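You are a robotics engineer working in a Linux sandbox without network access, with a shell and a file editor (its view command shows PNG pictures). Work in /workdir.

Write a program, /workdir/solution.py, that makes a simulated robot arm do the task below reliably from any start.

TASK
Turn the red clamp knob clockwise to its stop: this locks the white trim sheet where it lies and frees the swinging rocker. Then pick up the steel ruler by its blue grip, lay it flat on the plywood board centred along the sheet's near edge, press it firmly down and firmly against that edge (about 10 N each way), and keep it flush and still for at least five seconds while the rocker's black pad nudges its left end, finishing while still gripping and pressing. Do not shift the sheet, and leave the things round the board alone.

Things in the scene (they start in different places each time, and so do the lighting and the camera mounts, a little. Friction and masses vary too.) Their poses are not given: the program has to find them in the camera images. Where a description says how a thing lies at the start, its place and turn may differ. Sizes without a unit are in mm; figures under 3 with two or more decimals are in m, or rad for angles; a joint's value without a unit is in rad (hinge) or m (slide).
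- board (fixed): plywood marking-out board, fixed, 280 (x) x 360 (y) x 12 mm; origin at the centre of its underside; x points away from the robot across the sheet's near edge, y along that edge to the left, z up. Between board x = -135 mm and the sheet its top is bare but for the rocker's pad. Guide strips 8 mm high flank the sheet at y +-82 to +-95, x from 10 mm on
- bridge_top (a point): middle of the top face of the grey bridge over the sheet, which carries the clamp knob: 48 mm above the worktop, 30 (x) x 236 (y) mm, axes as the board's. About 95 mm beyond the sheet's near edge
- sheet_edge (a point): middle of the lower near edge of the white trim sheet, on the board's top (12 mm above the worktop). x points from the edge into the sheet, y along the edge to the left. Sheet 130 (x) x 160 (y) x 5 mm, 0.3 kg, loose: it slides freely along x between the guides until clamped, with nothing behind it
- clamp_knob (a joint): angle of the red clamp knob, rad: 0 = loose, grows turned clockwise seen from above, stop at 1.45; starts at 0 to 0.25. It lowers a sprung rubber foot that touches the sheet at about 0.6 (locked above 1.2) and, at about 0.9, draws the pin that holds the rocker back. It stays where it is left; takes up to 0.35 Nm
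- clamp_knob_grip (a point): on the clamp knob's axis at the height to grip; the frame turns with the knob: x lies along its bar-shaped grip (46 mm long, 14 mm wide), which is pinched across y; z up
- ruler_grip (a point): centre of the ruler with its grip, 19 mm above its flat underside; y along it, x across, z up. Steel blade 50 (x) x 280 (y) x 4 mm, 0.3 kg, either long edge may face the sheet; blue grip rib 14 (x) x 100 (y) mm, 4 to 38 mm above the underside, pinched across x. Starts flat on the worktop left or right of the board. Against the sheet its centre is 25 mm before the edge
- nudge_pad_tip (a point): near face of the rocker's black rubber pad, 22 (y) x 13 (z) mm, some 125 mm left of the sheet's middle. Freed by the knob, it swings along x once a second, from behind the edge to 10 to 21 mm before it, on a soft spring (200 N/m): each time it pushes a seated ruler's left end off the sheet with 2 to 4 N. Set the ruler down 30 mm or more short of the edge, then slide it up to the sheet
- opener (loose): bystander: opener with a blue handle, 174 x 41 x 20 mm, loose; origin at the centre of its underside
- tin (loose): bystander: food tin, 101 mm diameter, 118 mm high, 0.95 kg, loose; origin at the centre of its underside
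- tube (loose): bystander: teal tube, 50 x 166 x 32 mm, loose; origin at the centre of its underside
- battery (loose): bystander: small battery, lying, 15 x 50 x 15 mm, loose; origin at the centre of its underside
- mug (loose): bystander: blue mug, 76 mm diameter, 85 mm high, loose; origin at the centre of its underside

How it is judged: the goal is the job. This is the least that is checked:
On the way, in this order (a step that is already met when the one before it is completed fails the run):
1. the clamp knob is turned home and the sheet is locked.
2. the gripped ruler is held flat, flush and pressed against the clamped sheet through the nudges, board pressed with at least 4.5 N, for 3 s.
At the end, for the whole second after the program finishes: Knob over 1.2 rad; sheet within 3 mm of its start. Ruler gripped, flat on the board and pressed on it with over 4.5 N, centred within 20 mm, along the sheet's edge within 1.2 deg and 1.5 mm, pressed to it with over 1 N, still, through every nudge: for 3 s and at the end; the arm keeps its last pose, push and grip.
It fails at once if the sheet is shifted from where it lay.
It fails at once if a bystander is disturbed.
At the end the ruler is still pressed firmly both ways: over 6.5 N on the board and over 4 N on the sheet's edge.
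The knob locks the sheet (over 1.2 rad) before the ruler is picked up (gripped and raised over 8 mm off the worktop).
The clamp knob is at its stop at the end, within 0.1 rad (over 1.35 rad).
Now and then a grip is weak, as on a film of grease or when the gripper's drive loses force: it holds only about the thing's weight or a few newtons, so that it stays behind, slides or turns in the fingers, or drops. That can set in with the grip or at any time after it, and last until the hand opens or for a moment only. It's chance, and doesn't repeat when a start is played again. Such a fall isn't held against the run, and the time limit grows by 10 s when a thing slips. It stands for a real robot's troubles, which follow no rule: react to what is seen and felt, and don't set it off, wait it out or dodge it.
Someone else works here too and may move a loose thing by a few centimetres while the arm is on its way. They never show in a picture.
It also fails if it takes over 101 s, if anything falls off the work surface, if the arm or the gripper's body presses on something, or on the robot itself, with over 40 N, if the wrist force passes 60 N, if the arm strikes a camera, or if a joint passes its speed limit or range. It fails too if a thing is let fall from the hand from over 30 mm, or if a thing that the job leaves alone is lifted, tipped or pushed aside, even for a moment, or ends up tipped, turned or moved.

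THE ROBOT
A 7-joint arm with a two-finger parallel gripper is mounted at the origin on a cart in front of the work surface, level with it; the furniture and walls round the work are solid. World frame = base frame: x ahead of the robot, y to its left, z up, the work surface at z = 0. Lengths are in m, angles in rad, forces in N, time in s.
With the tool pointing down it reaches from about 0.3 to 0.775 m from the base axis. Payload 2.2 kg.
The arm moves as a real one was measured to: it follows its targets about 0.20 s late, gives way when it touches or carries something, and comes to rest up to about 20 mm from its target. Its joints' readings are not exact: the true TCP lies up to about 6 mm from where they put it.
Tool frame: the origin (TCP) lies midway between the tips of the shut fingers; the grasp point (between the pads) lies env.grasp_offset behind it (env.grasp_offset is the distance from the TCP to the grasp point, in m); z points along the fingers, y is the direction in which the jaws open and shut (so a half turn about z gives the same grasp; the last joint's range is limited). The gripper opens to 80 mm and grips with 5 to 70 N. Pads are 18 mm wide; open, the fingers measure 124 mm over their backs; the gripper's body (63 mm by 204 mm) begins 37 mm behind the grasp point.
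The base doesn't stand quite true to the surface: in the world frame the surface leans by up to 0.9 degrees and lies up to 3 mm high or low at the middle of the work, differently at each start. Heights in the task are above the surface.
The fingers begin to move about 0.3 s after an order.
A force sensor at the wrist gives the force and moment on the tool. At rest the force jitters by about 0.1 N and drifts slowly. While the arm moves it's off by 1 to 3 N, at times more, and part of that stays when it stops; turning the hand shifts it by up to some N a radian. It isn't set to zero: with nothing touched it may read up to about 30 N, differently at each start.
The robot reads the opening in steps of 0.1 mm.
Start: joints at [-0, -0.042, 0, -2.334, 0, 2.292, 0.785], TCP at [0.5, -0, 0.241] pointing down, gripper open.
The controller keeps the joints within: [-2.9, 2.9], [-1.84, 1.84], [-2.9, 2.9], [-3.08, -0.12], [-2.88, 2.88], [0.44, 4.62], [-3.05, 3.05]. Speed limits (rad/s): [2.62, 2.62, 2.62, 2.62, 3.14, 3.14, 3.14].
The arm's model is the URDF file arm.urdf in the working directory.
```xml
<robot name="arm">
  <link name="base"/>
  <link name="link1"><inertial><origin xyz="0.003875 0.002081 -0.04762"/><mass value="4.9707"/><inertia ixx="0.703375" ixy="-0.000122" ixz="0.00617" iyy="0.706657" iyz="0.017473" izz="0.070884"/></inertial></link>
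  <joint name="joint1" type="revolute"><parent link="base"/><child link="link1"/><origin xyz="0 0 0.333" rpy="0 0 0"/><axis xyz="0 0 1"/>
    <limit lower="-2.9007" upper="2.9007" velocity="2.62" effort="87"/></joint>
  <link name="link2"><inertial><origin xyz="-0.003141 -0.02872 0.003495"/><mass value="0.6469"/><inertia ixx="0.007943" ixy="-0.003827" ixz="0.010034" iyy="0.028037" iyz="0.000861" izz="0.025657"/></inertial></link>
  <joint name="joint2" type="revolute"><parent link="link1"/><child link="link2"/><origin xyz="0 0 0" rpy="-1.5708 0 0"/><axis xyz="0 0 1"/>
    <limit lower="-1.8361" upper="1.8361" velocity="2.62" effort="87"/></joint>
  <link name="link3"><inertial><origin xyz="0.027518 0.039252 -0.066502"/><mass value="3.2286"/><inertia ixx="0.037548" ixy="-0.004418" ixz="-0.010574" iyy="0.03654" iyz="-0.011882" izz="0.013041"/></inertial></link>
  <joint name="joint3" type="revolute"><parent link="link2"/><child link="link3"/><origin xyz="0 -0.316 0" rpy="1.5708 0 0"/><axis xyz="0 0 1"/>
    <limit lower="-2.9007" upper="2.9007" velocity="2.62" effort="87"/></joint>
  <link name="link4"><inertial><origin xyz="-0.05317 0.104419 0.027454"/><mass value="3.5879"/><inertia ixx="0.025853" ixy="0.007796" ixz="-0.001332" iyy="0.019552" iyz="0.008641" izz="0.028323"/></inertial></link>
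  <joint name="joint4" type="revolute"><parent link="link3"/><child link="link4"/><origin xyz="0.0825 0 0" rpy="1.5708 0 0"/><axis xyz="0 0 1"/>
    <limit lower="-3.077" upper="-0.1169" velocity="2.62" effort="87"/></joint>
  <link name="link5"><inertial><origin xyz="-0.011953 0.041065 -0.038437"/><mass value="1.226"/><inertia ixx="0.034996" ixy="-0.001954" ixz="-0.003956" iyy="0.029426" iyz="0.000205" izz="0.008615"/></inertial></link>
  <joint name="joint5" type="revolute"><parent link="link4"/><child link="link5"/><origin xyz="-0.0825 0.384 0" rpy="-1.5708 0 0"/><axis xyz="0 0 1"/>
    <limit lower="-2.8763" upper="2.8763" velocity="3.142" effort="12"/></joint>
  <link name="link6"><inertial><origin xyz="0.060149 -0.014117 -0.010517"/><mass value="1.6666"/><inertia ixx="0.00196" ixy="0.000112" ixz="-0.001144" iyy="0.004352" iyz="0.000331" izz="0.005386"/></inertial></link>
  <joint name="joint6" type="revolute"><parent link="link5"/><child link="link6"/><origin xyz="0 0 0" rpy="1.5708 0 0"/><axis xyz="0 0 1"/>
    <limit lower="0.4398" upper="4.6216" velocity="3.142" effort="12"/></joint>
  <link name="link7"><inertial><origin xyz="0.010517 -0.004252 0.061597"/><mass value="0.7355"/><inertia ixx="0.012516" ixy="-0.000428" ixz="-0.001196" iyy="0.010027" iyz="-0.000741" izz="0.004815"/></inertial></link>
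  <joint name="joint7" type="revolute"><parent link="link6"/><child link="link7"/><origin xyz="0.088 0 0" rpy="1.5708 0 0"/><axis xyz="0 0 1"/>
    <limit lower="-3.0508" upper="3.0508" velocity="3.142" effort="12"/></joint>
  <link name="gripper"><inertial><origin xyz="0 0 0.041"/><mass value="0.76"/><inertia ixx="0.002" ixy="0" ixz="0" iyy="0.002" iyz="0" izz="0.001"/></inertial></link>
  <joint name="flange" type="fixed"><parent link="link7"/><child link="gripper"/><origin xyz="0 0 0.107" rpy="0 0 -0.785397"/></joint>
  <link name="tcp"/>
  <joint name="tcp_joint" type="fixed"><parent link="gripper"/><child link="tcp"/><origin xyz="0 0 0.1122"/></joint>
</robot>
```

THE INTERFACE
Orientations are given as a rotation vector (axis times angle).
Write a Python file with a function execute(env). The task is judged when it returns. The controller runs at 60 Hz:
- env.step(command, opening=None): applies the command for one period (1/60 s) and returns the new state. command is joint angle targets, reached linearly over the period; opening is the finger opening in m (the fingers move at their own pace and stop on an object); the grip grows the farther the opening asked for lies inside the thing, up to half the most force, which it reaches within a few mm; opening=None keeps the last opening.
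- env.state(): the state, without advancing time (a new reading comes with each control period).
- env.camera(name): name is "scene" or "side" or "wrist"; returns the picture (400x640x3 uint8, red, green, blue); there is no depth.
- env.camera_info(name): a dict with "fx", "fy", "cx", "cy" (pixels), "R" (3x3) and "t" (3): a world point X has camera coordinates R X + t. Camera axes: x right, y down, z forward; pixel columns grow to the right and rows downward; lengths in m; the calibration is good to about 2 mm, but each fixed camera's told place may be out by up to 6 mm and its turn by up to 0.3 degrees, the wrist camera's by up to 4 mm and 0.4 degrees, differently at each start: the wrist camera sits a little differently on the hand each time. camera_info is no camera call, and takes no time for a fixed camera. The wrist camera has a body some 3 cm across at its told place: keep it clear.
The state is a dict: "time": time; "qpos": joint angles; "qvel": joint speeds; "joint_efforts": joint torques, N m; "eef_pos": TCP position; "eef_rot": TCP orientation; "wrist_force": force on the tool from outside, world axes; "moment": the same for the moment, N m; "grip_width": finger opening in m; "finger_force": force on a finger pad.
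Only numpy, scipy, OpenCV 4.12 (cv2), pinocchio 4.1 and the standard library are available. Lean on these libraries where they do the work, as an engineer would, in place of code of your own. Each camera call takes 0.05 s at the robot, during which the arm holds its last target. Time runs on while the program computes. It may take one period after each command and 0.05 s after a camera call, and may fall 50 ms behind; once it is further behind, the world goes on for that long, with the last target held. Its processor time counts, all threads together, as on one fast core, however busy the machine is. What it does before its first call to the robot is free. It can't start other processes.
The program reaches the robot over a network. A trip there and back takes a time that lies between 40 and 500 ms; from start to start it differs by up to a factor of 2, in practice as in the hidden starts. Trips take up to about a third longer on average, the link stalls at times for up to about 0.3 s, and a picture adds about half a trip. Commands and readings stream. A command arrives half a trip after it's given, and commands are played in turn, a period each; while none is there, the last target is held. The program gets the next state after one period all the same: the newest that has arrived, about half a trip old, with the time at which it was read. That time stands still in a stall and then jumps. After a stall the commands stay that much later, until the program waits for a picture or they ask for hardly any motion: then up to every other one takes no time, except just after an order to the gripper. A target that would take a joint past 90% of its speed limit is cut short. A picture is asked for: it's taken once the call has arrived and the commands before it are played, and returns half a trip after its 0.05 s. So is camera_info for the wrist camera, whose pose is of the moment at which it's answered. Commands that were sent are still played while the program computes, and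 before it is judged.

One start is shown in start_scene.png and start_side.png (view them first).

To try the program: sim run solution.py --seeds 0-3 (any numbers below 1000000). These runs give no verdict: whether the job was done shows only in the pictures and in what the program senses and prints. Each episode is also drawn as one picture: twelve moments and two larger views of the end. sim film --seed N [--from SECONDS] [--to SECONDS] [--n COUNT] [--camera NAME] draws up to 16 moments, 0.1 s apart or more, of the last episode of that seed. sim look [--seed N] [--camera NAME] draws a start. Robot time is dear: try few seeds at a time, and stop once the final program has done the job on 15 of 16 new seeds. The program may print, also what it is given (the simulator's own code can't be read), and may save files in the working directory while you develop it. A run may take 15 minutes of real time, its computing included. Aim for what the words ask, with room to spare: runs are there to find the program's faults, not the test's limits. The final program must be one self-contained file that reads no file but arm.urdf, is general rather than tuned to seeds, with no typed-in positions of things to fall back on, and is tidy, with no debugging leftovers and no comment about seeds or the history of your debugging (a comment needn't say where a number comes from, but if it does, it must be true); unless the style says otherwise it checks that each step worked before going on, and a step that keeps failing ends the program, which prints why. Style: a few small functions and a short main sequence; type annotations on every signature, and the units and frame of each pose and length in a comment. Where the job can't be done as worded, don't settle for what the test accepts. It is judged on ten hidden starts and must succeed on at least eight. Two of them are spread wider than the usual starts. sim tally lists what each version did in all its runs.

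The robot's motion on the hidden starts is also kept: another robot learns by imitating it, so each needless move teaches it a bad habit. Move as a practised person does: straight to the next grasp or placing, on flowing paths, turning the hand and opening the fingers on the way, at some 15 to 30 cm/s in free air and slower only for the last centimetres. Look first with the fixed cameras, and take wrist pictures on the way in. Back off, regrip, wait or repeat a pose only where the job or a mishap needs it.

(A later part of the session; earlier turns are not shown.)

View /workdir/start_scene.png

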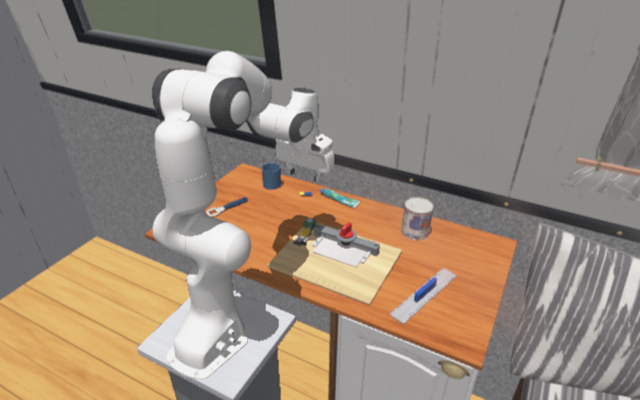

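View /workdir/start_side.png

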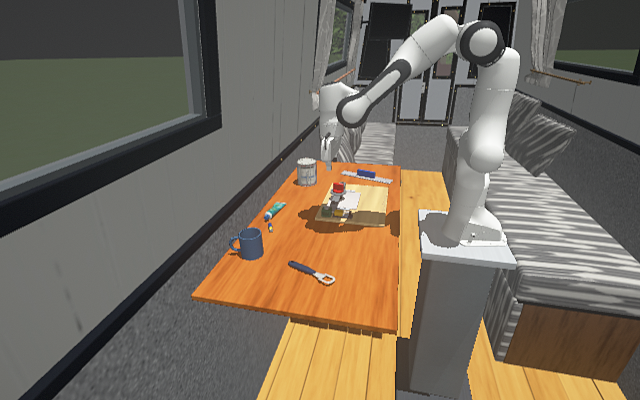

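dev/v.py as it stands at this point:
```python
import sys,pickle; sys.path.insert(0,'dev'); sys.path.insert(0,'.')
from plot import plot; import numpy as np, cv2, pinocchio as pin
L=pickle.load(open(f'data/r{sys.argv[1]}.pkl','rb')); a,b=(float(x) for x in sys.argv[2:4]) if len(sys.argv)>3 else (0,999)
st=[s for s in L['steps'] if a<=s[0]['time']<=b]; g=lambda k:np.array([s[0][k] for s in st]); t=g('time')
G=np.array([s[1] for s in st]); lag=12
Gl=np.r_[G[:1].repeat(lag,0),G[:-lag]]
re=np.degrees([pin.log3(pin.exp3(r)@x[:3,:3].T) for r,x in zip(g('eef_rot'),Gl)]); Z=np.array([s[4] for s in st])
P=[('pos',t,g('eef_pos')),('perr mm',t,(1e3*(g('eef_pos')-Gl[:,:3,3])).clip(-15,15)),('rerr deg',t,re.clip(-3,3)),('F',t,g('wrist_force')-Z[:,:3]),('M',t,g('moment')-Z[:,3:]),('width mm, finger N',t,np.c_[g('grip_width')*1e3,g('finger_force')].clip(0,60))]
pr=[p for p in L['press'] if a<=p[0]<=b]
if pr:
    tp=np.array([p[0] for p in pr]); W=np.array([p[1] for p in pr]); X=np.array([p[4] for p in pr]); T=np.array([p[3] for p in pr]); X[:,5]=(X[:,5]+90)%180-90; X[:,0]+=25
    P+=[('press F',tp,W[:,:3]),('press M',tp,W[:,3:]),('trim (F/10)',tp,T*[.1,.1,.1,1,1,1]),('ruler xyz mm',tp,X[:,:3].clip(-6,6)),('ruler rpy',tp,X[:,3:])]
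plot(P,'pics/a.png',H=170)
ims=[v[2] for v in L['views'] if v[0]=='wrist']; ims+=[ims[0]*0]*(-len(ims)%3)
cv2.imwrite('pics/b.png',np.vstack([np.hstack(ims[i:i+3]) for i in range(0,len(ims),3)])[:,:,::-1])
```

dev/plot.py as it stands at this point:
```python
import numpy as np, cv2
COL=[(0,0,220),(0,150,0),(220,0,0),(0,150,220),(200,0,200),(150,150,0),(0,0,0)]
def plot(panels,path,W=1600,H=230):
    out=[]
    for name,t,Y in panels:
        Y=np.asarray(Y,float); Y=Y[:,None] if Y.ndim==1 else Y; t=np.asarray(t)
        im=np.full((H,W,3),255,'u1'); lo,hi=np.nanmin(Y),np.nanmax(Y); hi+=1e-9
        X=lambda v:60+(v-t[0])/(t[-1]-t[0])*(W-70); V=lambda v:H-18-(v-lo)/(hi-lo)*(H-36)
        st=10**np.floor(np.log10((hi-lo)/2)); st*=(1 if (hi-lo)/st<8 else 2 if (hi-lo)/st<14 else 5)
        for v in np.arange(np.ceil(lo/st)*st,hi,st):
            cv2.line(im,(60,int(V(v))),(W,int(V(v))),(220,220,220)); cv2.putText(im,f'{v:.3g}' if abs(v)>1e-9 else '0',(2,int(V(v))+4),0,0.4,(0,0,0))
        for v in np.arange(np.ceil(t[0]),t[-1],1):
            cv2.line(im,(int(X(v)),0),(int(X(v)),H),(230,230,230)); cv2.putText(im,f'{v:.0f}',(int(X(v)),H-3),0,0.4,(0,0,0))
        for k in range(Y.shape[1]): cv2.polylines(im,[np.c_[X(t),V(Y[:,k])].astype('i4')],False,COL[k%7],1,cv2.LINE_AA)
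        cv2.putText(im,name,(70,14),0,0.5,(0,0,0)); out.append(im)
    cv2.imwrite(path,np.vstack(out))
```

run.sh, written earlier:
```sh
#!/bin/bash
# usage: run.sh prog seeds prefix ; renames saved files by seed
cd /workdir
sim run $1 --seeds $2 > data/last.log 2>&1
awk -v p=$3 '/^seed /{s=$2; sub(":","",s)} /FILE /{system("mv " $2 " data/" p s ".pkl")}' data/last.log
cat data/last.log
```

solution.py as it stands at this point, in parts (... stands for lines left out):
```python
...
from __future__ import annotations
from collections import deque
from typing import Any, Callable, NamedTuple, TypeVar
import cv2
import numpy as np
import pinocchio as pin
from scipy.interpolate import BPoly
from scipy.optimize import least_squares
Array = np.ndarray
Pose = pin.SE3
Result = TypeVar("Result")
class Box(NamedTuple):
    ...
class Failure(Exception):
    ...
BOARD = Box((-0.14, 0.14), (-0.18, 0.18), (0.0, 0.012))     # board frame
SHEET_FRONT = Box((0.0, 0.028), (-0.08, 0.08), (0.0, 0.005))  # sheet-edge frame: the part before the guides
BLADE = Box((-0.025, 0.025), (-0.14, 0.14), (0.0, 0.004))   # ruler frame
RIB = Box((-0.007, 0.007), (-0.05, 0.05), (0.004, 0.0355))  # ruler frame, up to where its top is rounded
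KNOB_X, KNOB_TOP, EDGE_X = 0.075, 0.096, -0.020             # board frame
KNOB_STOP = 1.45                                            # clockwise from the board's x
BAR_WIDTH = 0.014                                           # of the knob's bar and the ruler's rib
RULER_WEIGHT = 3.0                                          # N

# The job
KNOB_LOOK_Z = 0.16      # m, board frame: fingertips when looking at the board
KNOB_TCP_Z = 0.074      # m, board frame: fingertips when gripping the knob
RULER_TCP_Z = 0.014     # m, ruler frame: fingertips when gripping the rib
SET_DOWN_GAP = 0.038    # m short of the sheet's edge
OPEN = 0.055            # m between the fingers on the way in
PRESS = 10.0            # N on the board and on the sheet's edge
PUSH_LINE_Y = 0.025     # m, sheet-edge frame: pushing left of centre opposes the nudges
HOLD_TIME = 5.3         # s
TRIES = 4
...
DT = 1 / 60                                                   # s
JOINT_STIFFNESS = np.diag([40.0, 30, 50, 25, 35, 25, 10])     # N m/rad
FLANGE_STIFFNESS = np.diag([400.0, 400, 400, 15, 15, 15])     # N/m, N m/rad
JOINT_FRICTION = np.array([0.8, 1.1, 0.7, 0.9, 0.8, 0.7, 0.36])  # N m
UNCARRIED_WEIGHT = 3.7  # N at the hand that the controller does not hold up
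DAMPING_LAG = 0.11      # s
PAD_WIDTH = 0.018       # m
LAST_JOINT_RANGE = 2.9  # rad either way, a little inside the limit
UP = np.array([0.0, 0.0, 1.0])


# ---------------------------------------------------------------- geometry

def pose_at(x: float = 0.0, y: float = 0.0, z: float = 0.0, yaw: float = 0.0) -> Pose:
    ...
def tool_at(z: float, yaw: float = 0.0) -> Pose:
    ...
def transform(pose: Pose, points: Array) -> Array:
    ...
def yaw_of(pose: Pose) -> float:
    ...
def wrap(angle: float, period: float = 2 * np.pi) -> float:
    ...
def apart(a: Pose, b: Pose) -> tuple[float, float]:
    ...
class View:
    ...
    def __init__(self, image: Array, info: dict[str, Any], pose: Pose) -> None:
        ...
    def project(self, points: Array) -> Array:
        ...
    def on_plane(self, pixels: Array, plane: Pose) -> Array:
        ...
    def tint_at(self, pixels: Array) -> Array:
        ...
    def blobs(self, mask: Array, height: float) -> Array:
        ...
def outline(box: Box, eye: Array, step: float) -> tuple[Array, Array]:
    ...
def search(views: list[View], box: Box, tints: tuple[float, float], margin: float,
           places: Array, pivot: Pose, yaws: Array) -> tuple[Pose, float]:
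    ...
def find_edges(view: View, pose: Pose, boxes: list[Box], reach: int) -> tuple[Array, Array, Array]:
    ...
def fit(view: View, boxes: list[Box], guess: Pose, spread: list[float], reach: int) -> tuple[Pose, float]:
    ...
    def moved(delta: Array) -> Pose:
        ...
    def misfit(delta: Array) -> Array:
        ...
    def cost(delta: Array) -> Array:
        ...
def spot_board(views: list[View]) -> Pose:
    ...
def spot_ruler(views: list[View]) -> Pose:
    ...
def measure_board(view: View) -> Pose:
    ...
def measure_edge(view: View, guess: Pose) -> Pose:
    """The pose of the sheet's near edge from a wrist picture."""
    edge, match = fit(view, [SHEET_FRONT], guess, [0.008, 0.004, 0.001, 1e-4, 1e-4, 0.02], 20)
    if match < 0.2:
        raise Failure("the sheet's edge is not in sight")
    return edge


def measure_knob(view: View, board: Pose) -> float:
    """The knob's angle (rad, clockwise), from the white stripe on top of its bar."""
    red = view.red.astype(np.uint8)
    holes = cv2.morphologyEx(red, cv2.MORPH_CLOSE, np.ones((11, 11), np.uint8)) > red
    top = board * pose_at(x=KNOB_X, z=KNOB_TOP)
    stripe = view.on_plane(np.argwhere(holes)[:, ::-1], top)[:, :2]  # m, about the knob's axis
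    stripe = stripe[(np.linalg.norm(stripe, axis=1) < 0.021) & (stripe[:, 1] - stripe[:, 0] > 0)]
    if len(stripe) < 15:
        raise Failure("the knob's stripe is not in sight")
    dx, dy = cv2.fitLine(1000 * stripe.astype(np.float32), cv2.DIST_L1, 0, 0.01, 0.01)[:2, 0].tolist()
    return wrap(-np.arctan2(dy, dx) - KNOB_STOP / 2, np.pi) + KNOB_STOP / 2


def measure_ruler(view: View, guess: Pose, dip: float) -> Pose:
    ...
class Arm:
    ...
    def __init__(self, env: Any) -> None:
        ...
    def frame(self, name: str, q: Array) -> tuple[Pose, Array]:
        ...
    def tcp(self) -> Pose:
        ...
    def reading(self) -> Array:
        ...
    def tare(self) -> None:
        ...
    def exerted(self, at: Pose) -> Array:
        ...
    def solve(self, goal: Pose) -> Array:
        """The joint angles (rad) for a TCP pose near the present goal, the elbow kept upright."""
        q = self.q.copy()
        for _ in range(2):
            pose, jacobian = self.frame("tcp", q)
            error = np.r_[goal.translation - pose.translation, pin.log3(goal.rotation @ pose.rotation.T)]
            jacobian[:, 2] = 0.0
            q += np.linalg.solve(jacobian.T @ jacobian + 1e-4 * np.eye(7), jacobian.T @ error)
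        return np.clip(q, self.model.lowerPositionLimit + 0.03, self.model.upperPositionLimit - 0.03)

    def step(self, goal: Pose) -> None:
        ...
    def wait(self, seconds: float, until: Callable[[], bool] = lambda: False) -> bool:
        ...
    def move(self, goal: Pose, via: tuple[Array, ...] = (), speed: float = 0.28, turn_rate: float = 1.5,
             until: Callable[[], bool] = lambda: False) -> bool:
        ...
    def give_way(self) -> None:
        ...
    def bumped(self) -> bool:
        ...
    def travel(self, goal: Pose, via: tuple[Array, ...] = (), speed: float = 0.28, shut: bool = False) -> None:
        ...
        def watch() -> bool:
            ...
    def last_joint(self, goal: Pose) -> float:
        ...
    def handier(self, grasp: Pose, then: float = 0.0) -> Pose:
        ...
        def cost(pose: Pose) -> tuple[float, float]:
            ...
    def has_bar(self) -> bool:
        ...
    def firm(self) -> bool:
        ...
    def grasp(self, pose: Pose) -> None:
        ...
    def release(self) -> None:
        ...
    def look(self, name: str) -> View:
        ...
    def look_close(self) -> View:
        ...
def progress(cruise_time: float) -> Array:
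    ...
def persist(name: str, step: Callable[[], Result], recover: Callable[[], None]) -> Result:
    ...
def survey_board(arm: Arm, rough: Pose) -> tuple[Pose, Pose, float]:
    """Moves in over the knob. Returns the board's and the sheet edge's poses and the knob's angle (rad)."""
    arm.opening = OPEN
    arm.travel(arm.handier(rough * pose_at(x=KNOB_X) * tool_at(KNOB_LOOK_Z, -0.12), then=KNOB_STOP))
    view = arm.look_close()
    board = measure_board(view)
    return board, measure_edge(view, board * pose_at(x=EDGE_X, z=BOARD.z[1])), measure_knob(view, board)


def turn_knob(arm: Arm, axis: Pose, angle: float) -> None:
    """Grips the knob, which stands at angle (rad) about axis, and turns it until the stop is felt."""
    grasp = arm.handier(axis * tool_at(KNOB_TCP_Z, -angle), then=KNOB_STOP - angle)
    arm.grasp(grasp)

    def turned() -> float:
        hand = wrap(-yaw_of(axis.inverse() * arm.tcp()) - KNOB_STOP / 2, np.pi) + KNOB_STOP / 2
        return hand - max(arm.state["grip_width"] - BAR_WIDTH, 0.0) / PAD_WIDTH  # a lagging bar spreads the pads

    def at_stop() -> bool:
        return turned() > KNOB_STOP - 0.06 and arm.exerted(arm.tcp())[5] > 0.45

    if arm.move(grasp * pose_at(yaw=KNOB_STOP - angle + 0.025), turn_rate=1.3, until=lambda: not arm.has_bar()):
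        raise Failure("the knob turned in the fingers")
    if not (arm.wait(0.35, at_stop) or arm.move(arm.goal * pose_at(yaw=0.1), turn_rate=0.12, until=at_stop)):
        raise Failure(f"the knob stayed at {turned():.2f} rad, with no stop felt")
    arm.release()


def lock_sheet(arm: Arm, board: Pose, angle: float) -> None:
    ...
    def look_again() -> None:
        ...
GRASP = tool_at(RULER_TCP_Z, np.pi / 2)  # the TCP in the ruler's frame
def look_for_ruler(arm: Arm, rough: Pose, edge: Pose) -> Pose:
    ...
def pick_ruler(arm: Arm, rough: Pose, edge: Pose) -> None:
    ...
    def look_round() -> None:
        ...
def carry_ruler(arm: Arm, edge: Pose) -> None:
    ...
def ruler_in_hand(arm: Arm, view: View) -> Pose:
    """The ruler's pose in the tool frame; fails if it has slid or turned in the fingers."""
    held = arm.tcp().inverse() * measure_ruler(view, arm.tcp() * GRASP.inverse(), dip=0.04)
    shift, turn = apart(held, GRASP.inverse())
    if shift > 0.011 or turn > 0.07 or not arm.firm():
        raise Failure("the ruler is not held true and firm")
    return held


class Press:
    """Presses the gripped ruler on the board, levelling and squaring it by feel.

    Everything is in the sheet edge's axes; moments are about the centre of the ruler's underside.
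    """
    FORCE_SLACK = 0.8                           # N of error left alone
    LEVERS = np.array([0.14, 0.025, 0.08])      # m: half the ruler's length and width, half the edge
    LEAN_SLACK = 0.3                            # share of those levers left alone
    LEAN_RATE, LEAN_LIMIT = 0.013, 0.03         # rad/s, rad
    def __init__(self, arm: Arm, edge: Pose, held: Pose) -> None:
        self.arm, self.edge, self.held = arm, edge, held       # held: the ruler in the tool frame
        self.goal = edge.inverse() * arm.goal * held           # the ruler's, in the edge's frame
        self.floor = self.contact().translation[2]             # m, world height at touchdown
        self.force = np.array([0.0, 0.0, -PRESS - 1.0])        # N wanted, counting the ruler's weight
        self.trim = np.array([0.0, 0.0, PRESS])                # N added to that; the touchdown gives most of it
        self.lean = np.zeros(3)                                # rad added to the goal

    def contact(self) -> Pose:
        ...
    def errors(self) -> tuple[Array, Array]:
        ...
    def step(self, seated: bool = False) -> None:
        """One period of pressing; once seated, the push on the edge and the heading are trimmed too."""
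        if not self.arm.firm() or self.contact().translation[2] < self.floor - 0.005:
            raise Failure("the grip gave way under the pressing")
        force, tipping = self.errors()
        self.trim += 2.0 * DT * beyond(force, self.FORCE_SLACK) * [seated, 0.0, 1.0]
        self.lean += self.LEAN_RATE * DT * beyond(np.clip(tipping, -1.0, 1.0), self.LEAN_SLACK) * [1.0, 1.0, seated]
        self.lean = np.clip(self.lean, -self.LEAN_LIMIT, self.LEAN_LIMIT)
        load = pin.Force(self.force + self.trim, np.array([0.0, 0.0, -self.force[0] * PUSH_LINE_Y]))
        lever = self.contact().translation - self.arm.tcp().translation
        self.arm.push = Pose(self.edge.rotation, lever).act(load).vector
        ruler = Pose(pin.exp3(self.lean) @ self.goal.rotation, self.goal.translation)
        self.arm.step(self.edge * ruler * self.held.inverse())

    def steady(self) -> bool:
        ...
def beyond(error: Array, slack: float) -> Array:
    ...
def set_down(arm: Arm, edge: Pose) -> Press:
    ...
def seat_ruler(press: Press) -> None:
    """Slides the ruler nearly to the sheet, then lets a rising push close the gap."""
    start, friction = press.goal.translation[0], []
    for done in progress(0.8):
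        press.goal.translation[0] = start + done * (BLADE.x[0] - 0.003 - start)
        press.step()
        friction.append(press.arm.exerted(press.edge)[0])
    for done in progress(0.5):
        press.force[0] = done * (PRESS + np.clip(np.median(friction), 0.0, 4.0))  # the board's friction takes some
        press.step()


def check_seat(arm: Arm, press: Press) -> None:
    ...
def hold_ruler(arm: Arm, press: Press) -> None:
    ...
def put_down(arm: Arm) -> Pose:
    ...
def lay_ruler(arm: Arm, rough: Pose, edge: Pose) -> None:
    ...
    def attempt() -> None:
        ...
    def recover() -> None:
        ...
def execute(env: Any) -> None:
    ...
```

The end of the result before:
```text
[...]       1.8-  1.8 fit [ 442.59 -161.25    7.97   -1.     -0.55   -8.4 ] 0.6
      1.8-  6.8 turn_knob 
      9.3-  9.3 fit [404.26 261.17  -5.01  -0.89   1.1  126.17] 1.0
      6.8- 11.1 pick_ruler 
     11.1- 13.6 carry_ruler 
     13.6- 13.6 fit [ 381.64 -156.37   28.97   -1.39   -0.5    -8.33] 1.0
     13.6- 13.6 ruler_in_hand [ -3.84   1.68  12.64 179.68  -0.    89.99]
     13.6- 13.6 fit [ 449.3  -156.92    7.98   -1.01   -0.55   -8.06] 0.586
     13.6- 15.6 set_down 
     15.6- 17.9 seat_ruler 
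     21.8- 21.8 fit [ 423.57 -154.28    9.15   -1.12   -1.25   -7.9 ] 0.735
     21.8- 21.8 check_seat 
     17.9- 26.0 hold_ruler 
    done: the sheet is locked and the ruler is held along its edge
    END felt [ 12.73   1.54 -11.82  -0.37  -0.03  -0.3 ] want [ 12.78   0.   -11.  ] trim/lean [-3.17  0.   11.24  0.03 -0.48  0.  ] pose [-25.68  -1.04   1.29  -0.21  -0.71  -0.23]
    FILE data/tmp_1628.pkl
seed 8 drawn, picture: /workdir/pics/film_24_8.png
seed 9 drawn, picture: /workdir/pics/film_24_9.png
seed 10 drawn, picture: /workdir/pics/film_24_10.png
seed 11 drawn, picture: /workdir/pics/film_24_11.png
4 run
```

```bash
cd /workdir; python dev/v.py 11
```

View /workdir/pics/a.png

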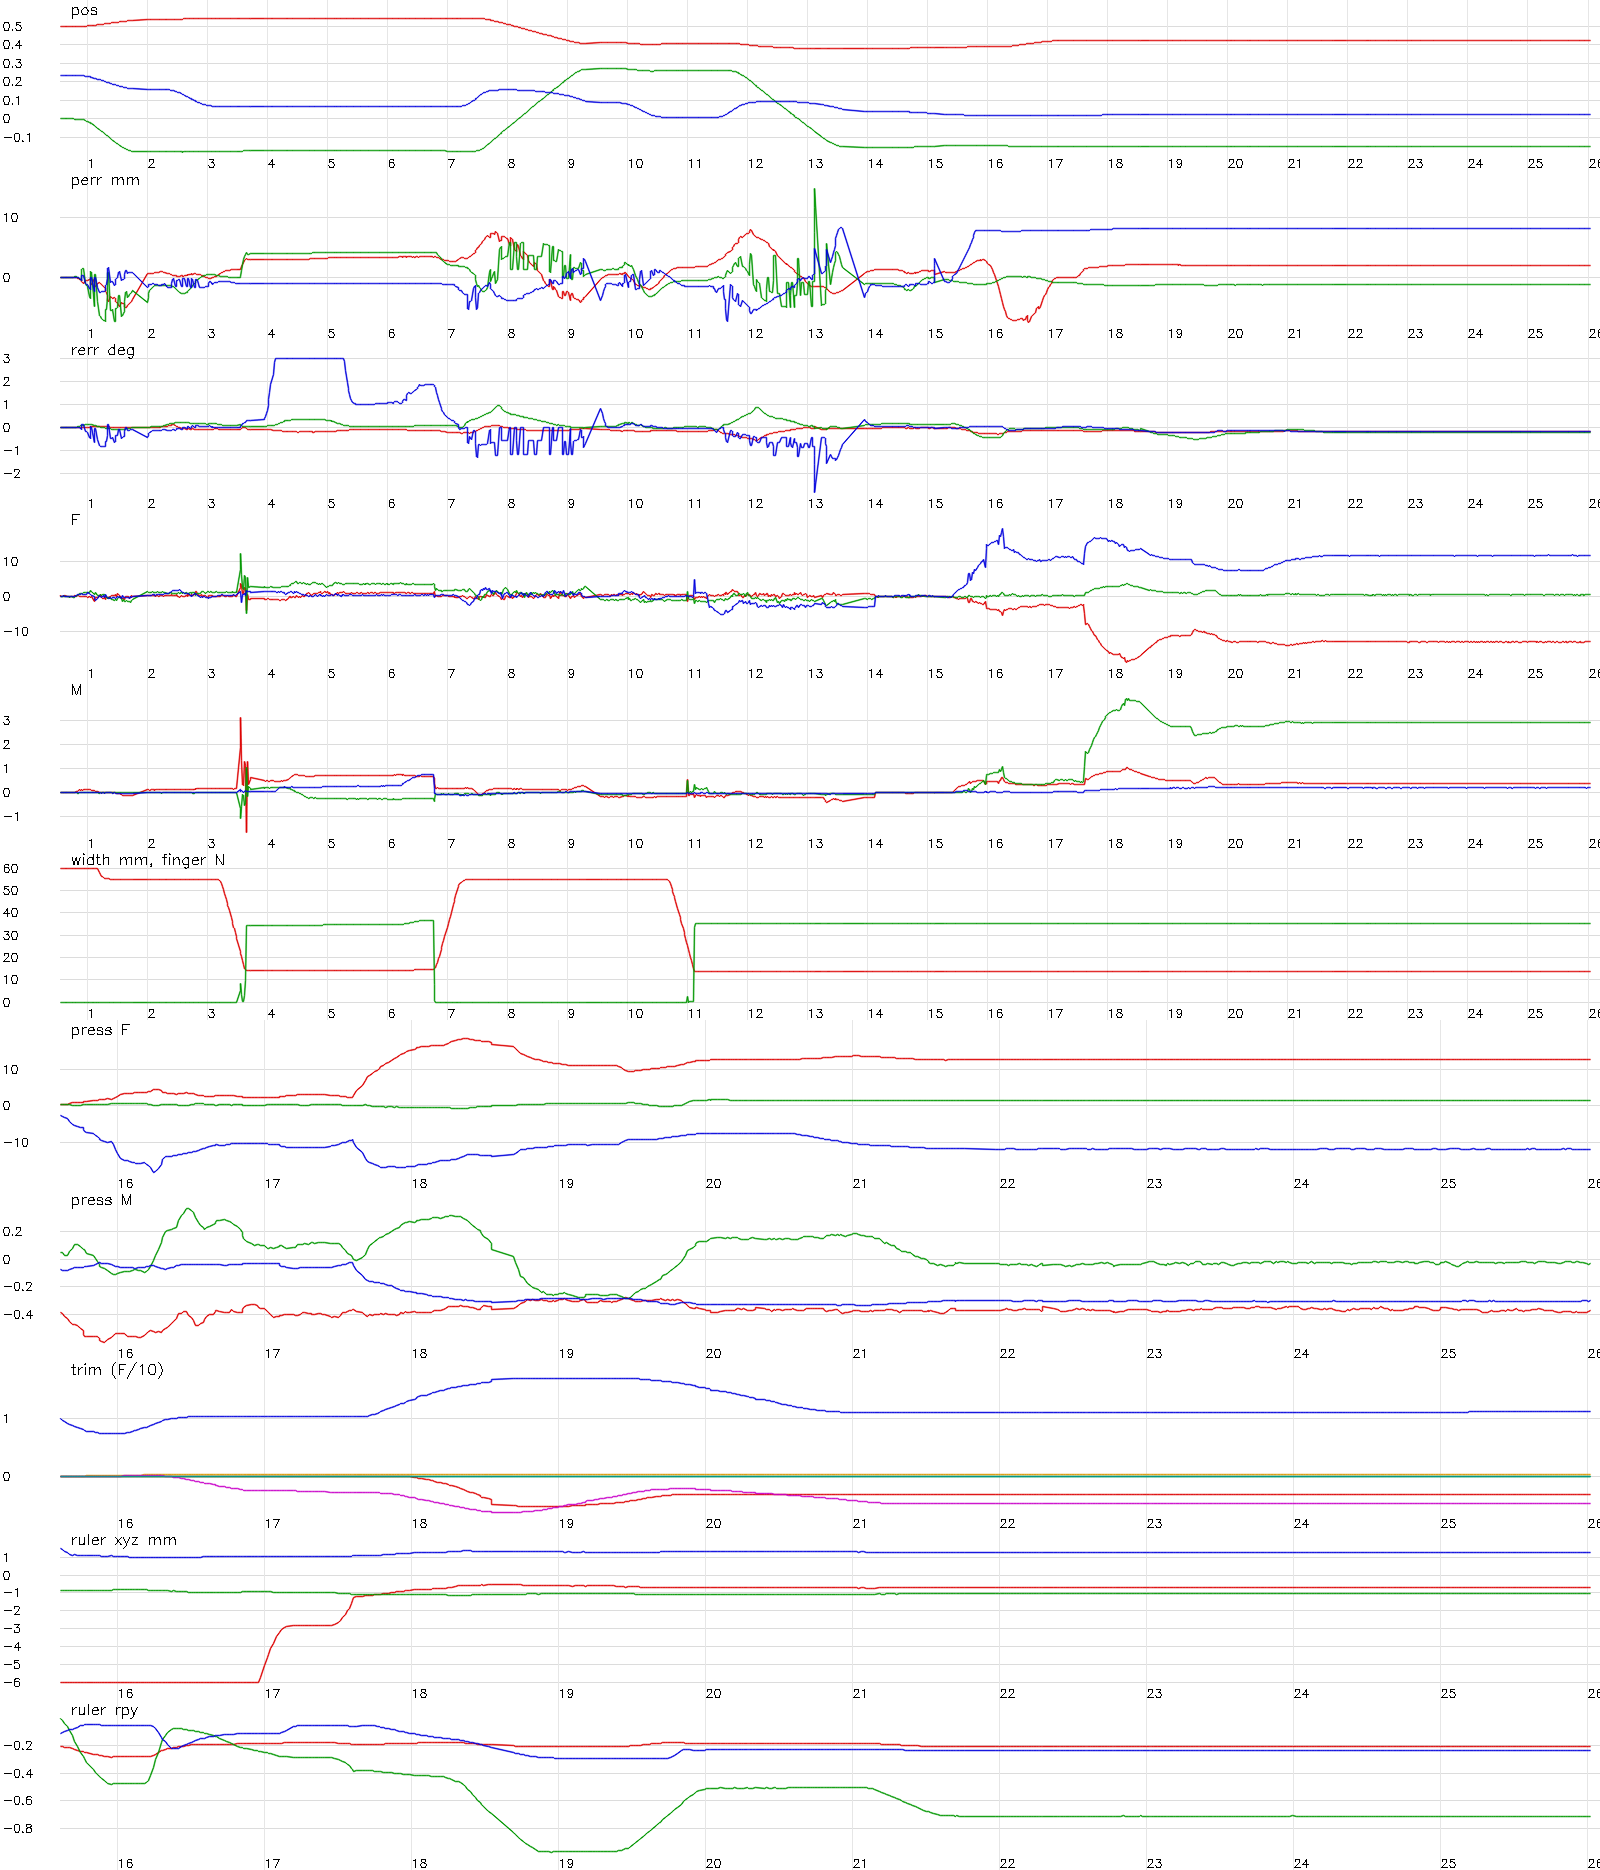

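```bash
cd /workdir; python - <<'E'
s=open('solution.py').read()
def rep(a,b):
    global s
    assert s.count(a)==1,a
    s=s.replace(a,b)
rep("    LEAN_SLACK = 0.3                            # share of those levers left alone\n","")
rep("0.013, 0.03 ","0.009, 0.03 ")
rep("self.lean += self.LEAN_RATE * DT * beyond(np.clip(tipping, -1.0, 1.0), self.LEAN_SLACK) * [1.0, 1.0, seated]",
    "urgency = beyond(np.clip(tipping, -1.0, 1.0) ** 3, 0.05)  # brisk when up on an edge, gentle when nearly flat\n        self.lean += self.LEAN_RATE * DT * urgency * [1.0, 1.0, seated]")
rep("self.trim = np.array([0.0, 0.0, PRESS])                # N added to that; the touchdown gives most of it","self.trim = RULER_WEIGHT * UP - self.force             # N added to that; at first the touchdown gives it")
rep("takes some\n        press.step()","takes some\n        press.arm.drag *= 0.95  # joints that stand still need no help against friction\n        press.step()")
rep("KNOB_STOP - angle + 0.025","KNOB_STOP - angle + 0.05")
rep("KNOB_TCP_Z = 0.074","KNOB_TCP_Z = 0.077")
rep("LAST_JOINT_RANGE = 2.9","LAST_JOINT_RANGE = 2.8")
rep("lowerPositionLimit + 0.03, self.model.upperPositionLimit - 0.03","lowerPositionLimit + 0.06, self.model.upperPositionLimit - 0.06")
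rep("tool_at(KNOB_LOOK_Z, -0.12), then=KNOB_STOP))","tool_at(KNOB_LOOK_Z, -0.12), then=KNOB_STOP - 0.12))")
open('solution.py','w').write(s)
E
cat > dev/pp.py <<'E'
import sys,pickle; sys.path.insert(0,'dev')
from plot import plot; import numpy as np, cv2
cols=[]
for sd in sys.argv[1:]:
    pr=pickle.load(open(f'data/r{sd}.pkl','rb'))['press']
    tp=np.array([p[0] for p in pr]); W=np.array([p[1] for p in pr]); X=np.array([p[4] for p in pr]); X[:,5]=(X[:,5]+90)%180-90; X[:,0]+=25
    plot([(f'{sd} F',tp,W[:,:3]),('M',tp,W[:,3:]),('xyz',tp,X[:,:3].clip(-5,5)),('rpy',tp,X[:,3:])],'/tmp/x.png',W=640,H=150); cols.append(cv2.imread('/tmp/x.png'))
cols+=[cols[0]*0+255]*(-len(cols)%3)
cv2.imwrite('pics/a.png',np.vstack([np.hstack(cols[i:i+3]) for i in range(0,len(cols),3)]))
E
dev/run.sh dev/h.py 12-17 r | grep -v -e search -e 'measure_knob' -e ' fit ' -e FILE -e drawn -e printed; python dev/pp.py 12 13 14 15 16 17
```

View /workdir/pics/a.png

```text
seed 12: ran (27.85 s, 0.3 s of it while the program computed)
  peaks (forces smoothed over 0.04 s; joint_speed as a share of its limit): {'wrist_N': 14.86, 'joint_speed': 0.41}
      1.9-  6.1 turn_knob 
      6.1- 10.2 pick_ruler 
     10.2- 10.7 carry_ruler FAIL the ruler slipped out of the fingers
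    ruler: the ruler slipped out of the fingers; trying again
     10.7- 12.0 put_down [571.76 259.56  12.     0.     0.   -49.78]
     12.0- 14.5 pick_ruler 
     14.5- 16.9 carry_ruler 
     16.9- 16.9 ruler_in_hand [   2.54    0.51   13.26 -179.93   -0.     90.04]
     16.9- 18.7 set_down 
     18.7- 20.9 seat_ruler 
     22.0- 22.0 check_seat 
     20.9- 26.3 hold_ruler 
    done: the sheet is locked and the ruler is held along its edge
    END felt [ 12.43  -1.35 -10.8   -0.06  -0.    -0.1 ] want [ 12.17   0.   -11.  ] trim/lean [ 1.24  0.    4.41  0.   -0.11  0.  ] pose [-26.76  -0.69   1.72  -0.08  -0.38  -0.07]
seed 13: ran (24.76 s, 0.32 s of it while the program computed)
  peaks (forces smoothed over 0.04 s; joint_speed as a share of its limit): {'wrist_N': 18.38, 'joint_speed': 0.41}; upsets: ['ruler was moved 32 mm at 7.0 s']
      1.6-  5.5 turn_knob 
      5.5-  9.9 pick_ruler 
      9.9- 12.3 carry_ruler 
     12.3- 12.3 ruler_in_hand [ -5.86   2.72  14.45 179.37   0.    90.03]
     12.3- 14.0 set_down 
     14.0- 16.3 seat_ruler 
     17.3- 17.3 check_seat 
     19.1- 19.1 check_seat 
     16.3- 23.4 hold_ruler 
    done: the sheet is locked and the ruler is held along its edge
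    END felt [ 12.54   1.03 -11.59  -0.19  -0.04  -0.25] want [ 12.2   0.  -11. ] trim/lean [-2.97  0.   11.3   0.    0.04  0.  ] pose [-26.54  -0.61   1.61  -0.04  -0.12 179.72]
seed 14: ran (29.81 s, 0.38 s of it while the program computed)
  peaks (forces smoothed over 0.04 s; joint_speed as a share of its limit): {'wrist_N': 14.3, 'joint_speed': 0.41}
      1.5-  5.3 turn_knob 
    ruler: the ruler's outline does not match the wrist picture; trying again
    ruler: the ruler's outline does not match the wrist picture; trying again
    ruler: the ruler's outline does not match the wrist picture; trying again
      5.3- 11.3 pick_ruler FAIL the ruler's outline does not match the wrist picture
    ruler: the ruler's outline does not match the wrist picture; trying again
     11.3- 12.0 put_down [ 573.52  402.28   12.      0.      0.   -120.13]
    ruler: the ruler's outline does not match the wrist picture; trying again
     12.0- 15.2 pick_ruler 
     15.2- 18.4 carry_ruler 
     18.4- 18.4 ruler_in_hand [ -4.66   1.87  13.14 179.55   0.    90.  ]
     18.4- 20.2 set_down 
     20.2- 22.5 seat_ruler 
     24.0- 24.0 check_seat 
     22.5- 28.3 hold_ruler 
    done: the sheet is locked and the ruler is held along its edge
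    END felt [ 12.04  -0.94 -11.46   0.04   0.06  -0.1 ] want [ 12.07   0.   -11.  ] trim/lean [ 2.44  0.    4.42  0.   -0.26  0.  ] pose [-25.41  -0.52   0.15  -0.03   0.44 179.75]
seed 15: ran (24.07 s, 0.17 s of it while the program computed)
  peaks (forces smoothed over 0.04 s; joint_speed as a share of its limit): {'wrist_N': 18.37, 'joint_speed': 0.42}
      1.5-  5.7 turn_knob 
      5.7- 10.0 pick_ruler 
     10.0- 12.3 carry_ruler 
     12.3- 12.3 ruler_in_hand [ -1.07  -2.74  13.73 179.95   0.    90.09]
     12.3- 14.1 set_down 
     14.1- 16.4 seat_ruler 
     18.4- 18.4 check_seat 
     16.4- 22.7 hold_ruler 
    done: the sheet is locked and the ruler is held along its edge
    END felt [ 12.63  -0.29 -11.76   0.07   0.05  -0.02] want [ 12.21   0.   -11.  ] trim/lean [-2.48  0.    9.85  0.   -0.25 -0.01] pose [-26.7    0.23   1.49  -0.04  -0.36  -0.17]
seed 16: ran (22.37 s, 0.21 s of it while the program computed)
  peaks (forces smoothed over 0.04 s; joint_speed as a share of its limit): {'wrist_N': 16.9, 'joint_speed': 0.41}; upsets: ['ruler was moved 20 mm at 6.3 s']
      1.3-  5.1 turn_knob 
      5.1-  9.2 pick_ruler 
      9.2- 11.7 carry_ruler 
     11.7- 11.7 ruler_in_hand [ -3.17   0.16  12.85 179.6    0.    90.1 ]
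     11.7- 13.4 set_down 
     13.4- 15.7 seat_ruler 
     16.7- 16.7 check_seat 
     15.7- 21.0 hold_ruler 
    done: the sheet is locked and the ruler is held along its edge
    END felt [ 13.48  -0.2  -11.62  -0.2    0.06  -0.07] want [ 12.71   0.   -11.  ] trim/lean [-0.75  0.    7.16  0.    0.11  0.  ] pose [-25.59  -1.1    0.9    0.06  -0.02 179.92]
seed 17: ran (24.46 s, 0.06 s of it while the program computed)
  peaks (forces smoothed over 0.04 s; joint_speed as a share of its limit): {'wrist_N': 14.75, 'joint_speed': 0.41}
      1.7-  5.7 turn_knob 
      5.7- 10.1 pick_ruler 
     10.1- 12.9 carry_ruler 
     12.9- 12.9 ruler_in_hand [ -2.57  -0.05  14.   179.82   0.    90.29]
     12.9- 14.4 set_down 
     14.4- 16.8 seat_ruler 
     18.8- 18.8 check_seat 
     16.8- 23.1 hold_ruler 
    done: the sheet is locked and the ruler is held along its edge
    END felt [ 12.23  -1.   -10.42   0.25  -0.09  -0.14] want [ 12.11   0.   -11.  ] trim/lean [ 2.38  0.    3.87  0.   -0.09  0.  ] pose [-25.91  -1.21   0.9    0.13   0.26 179.74]
6 run
```

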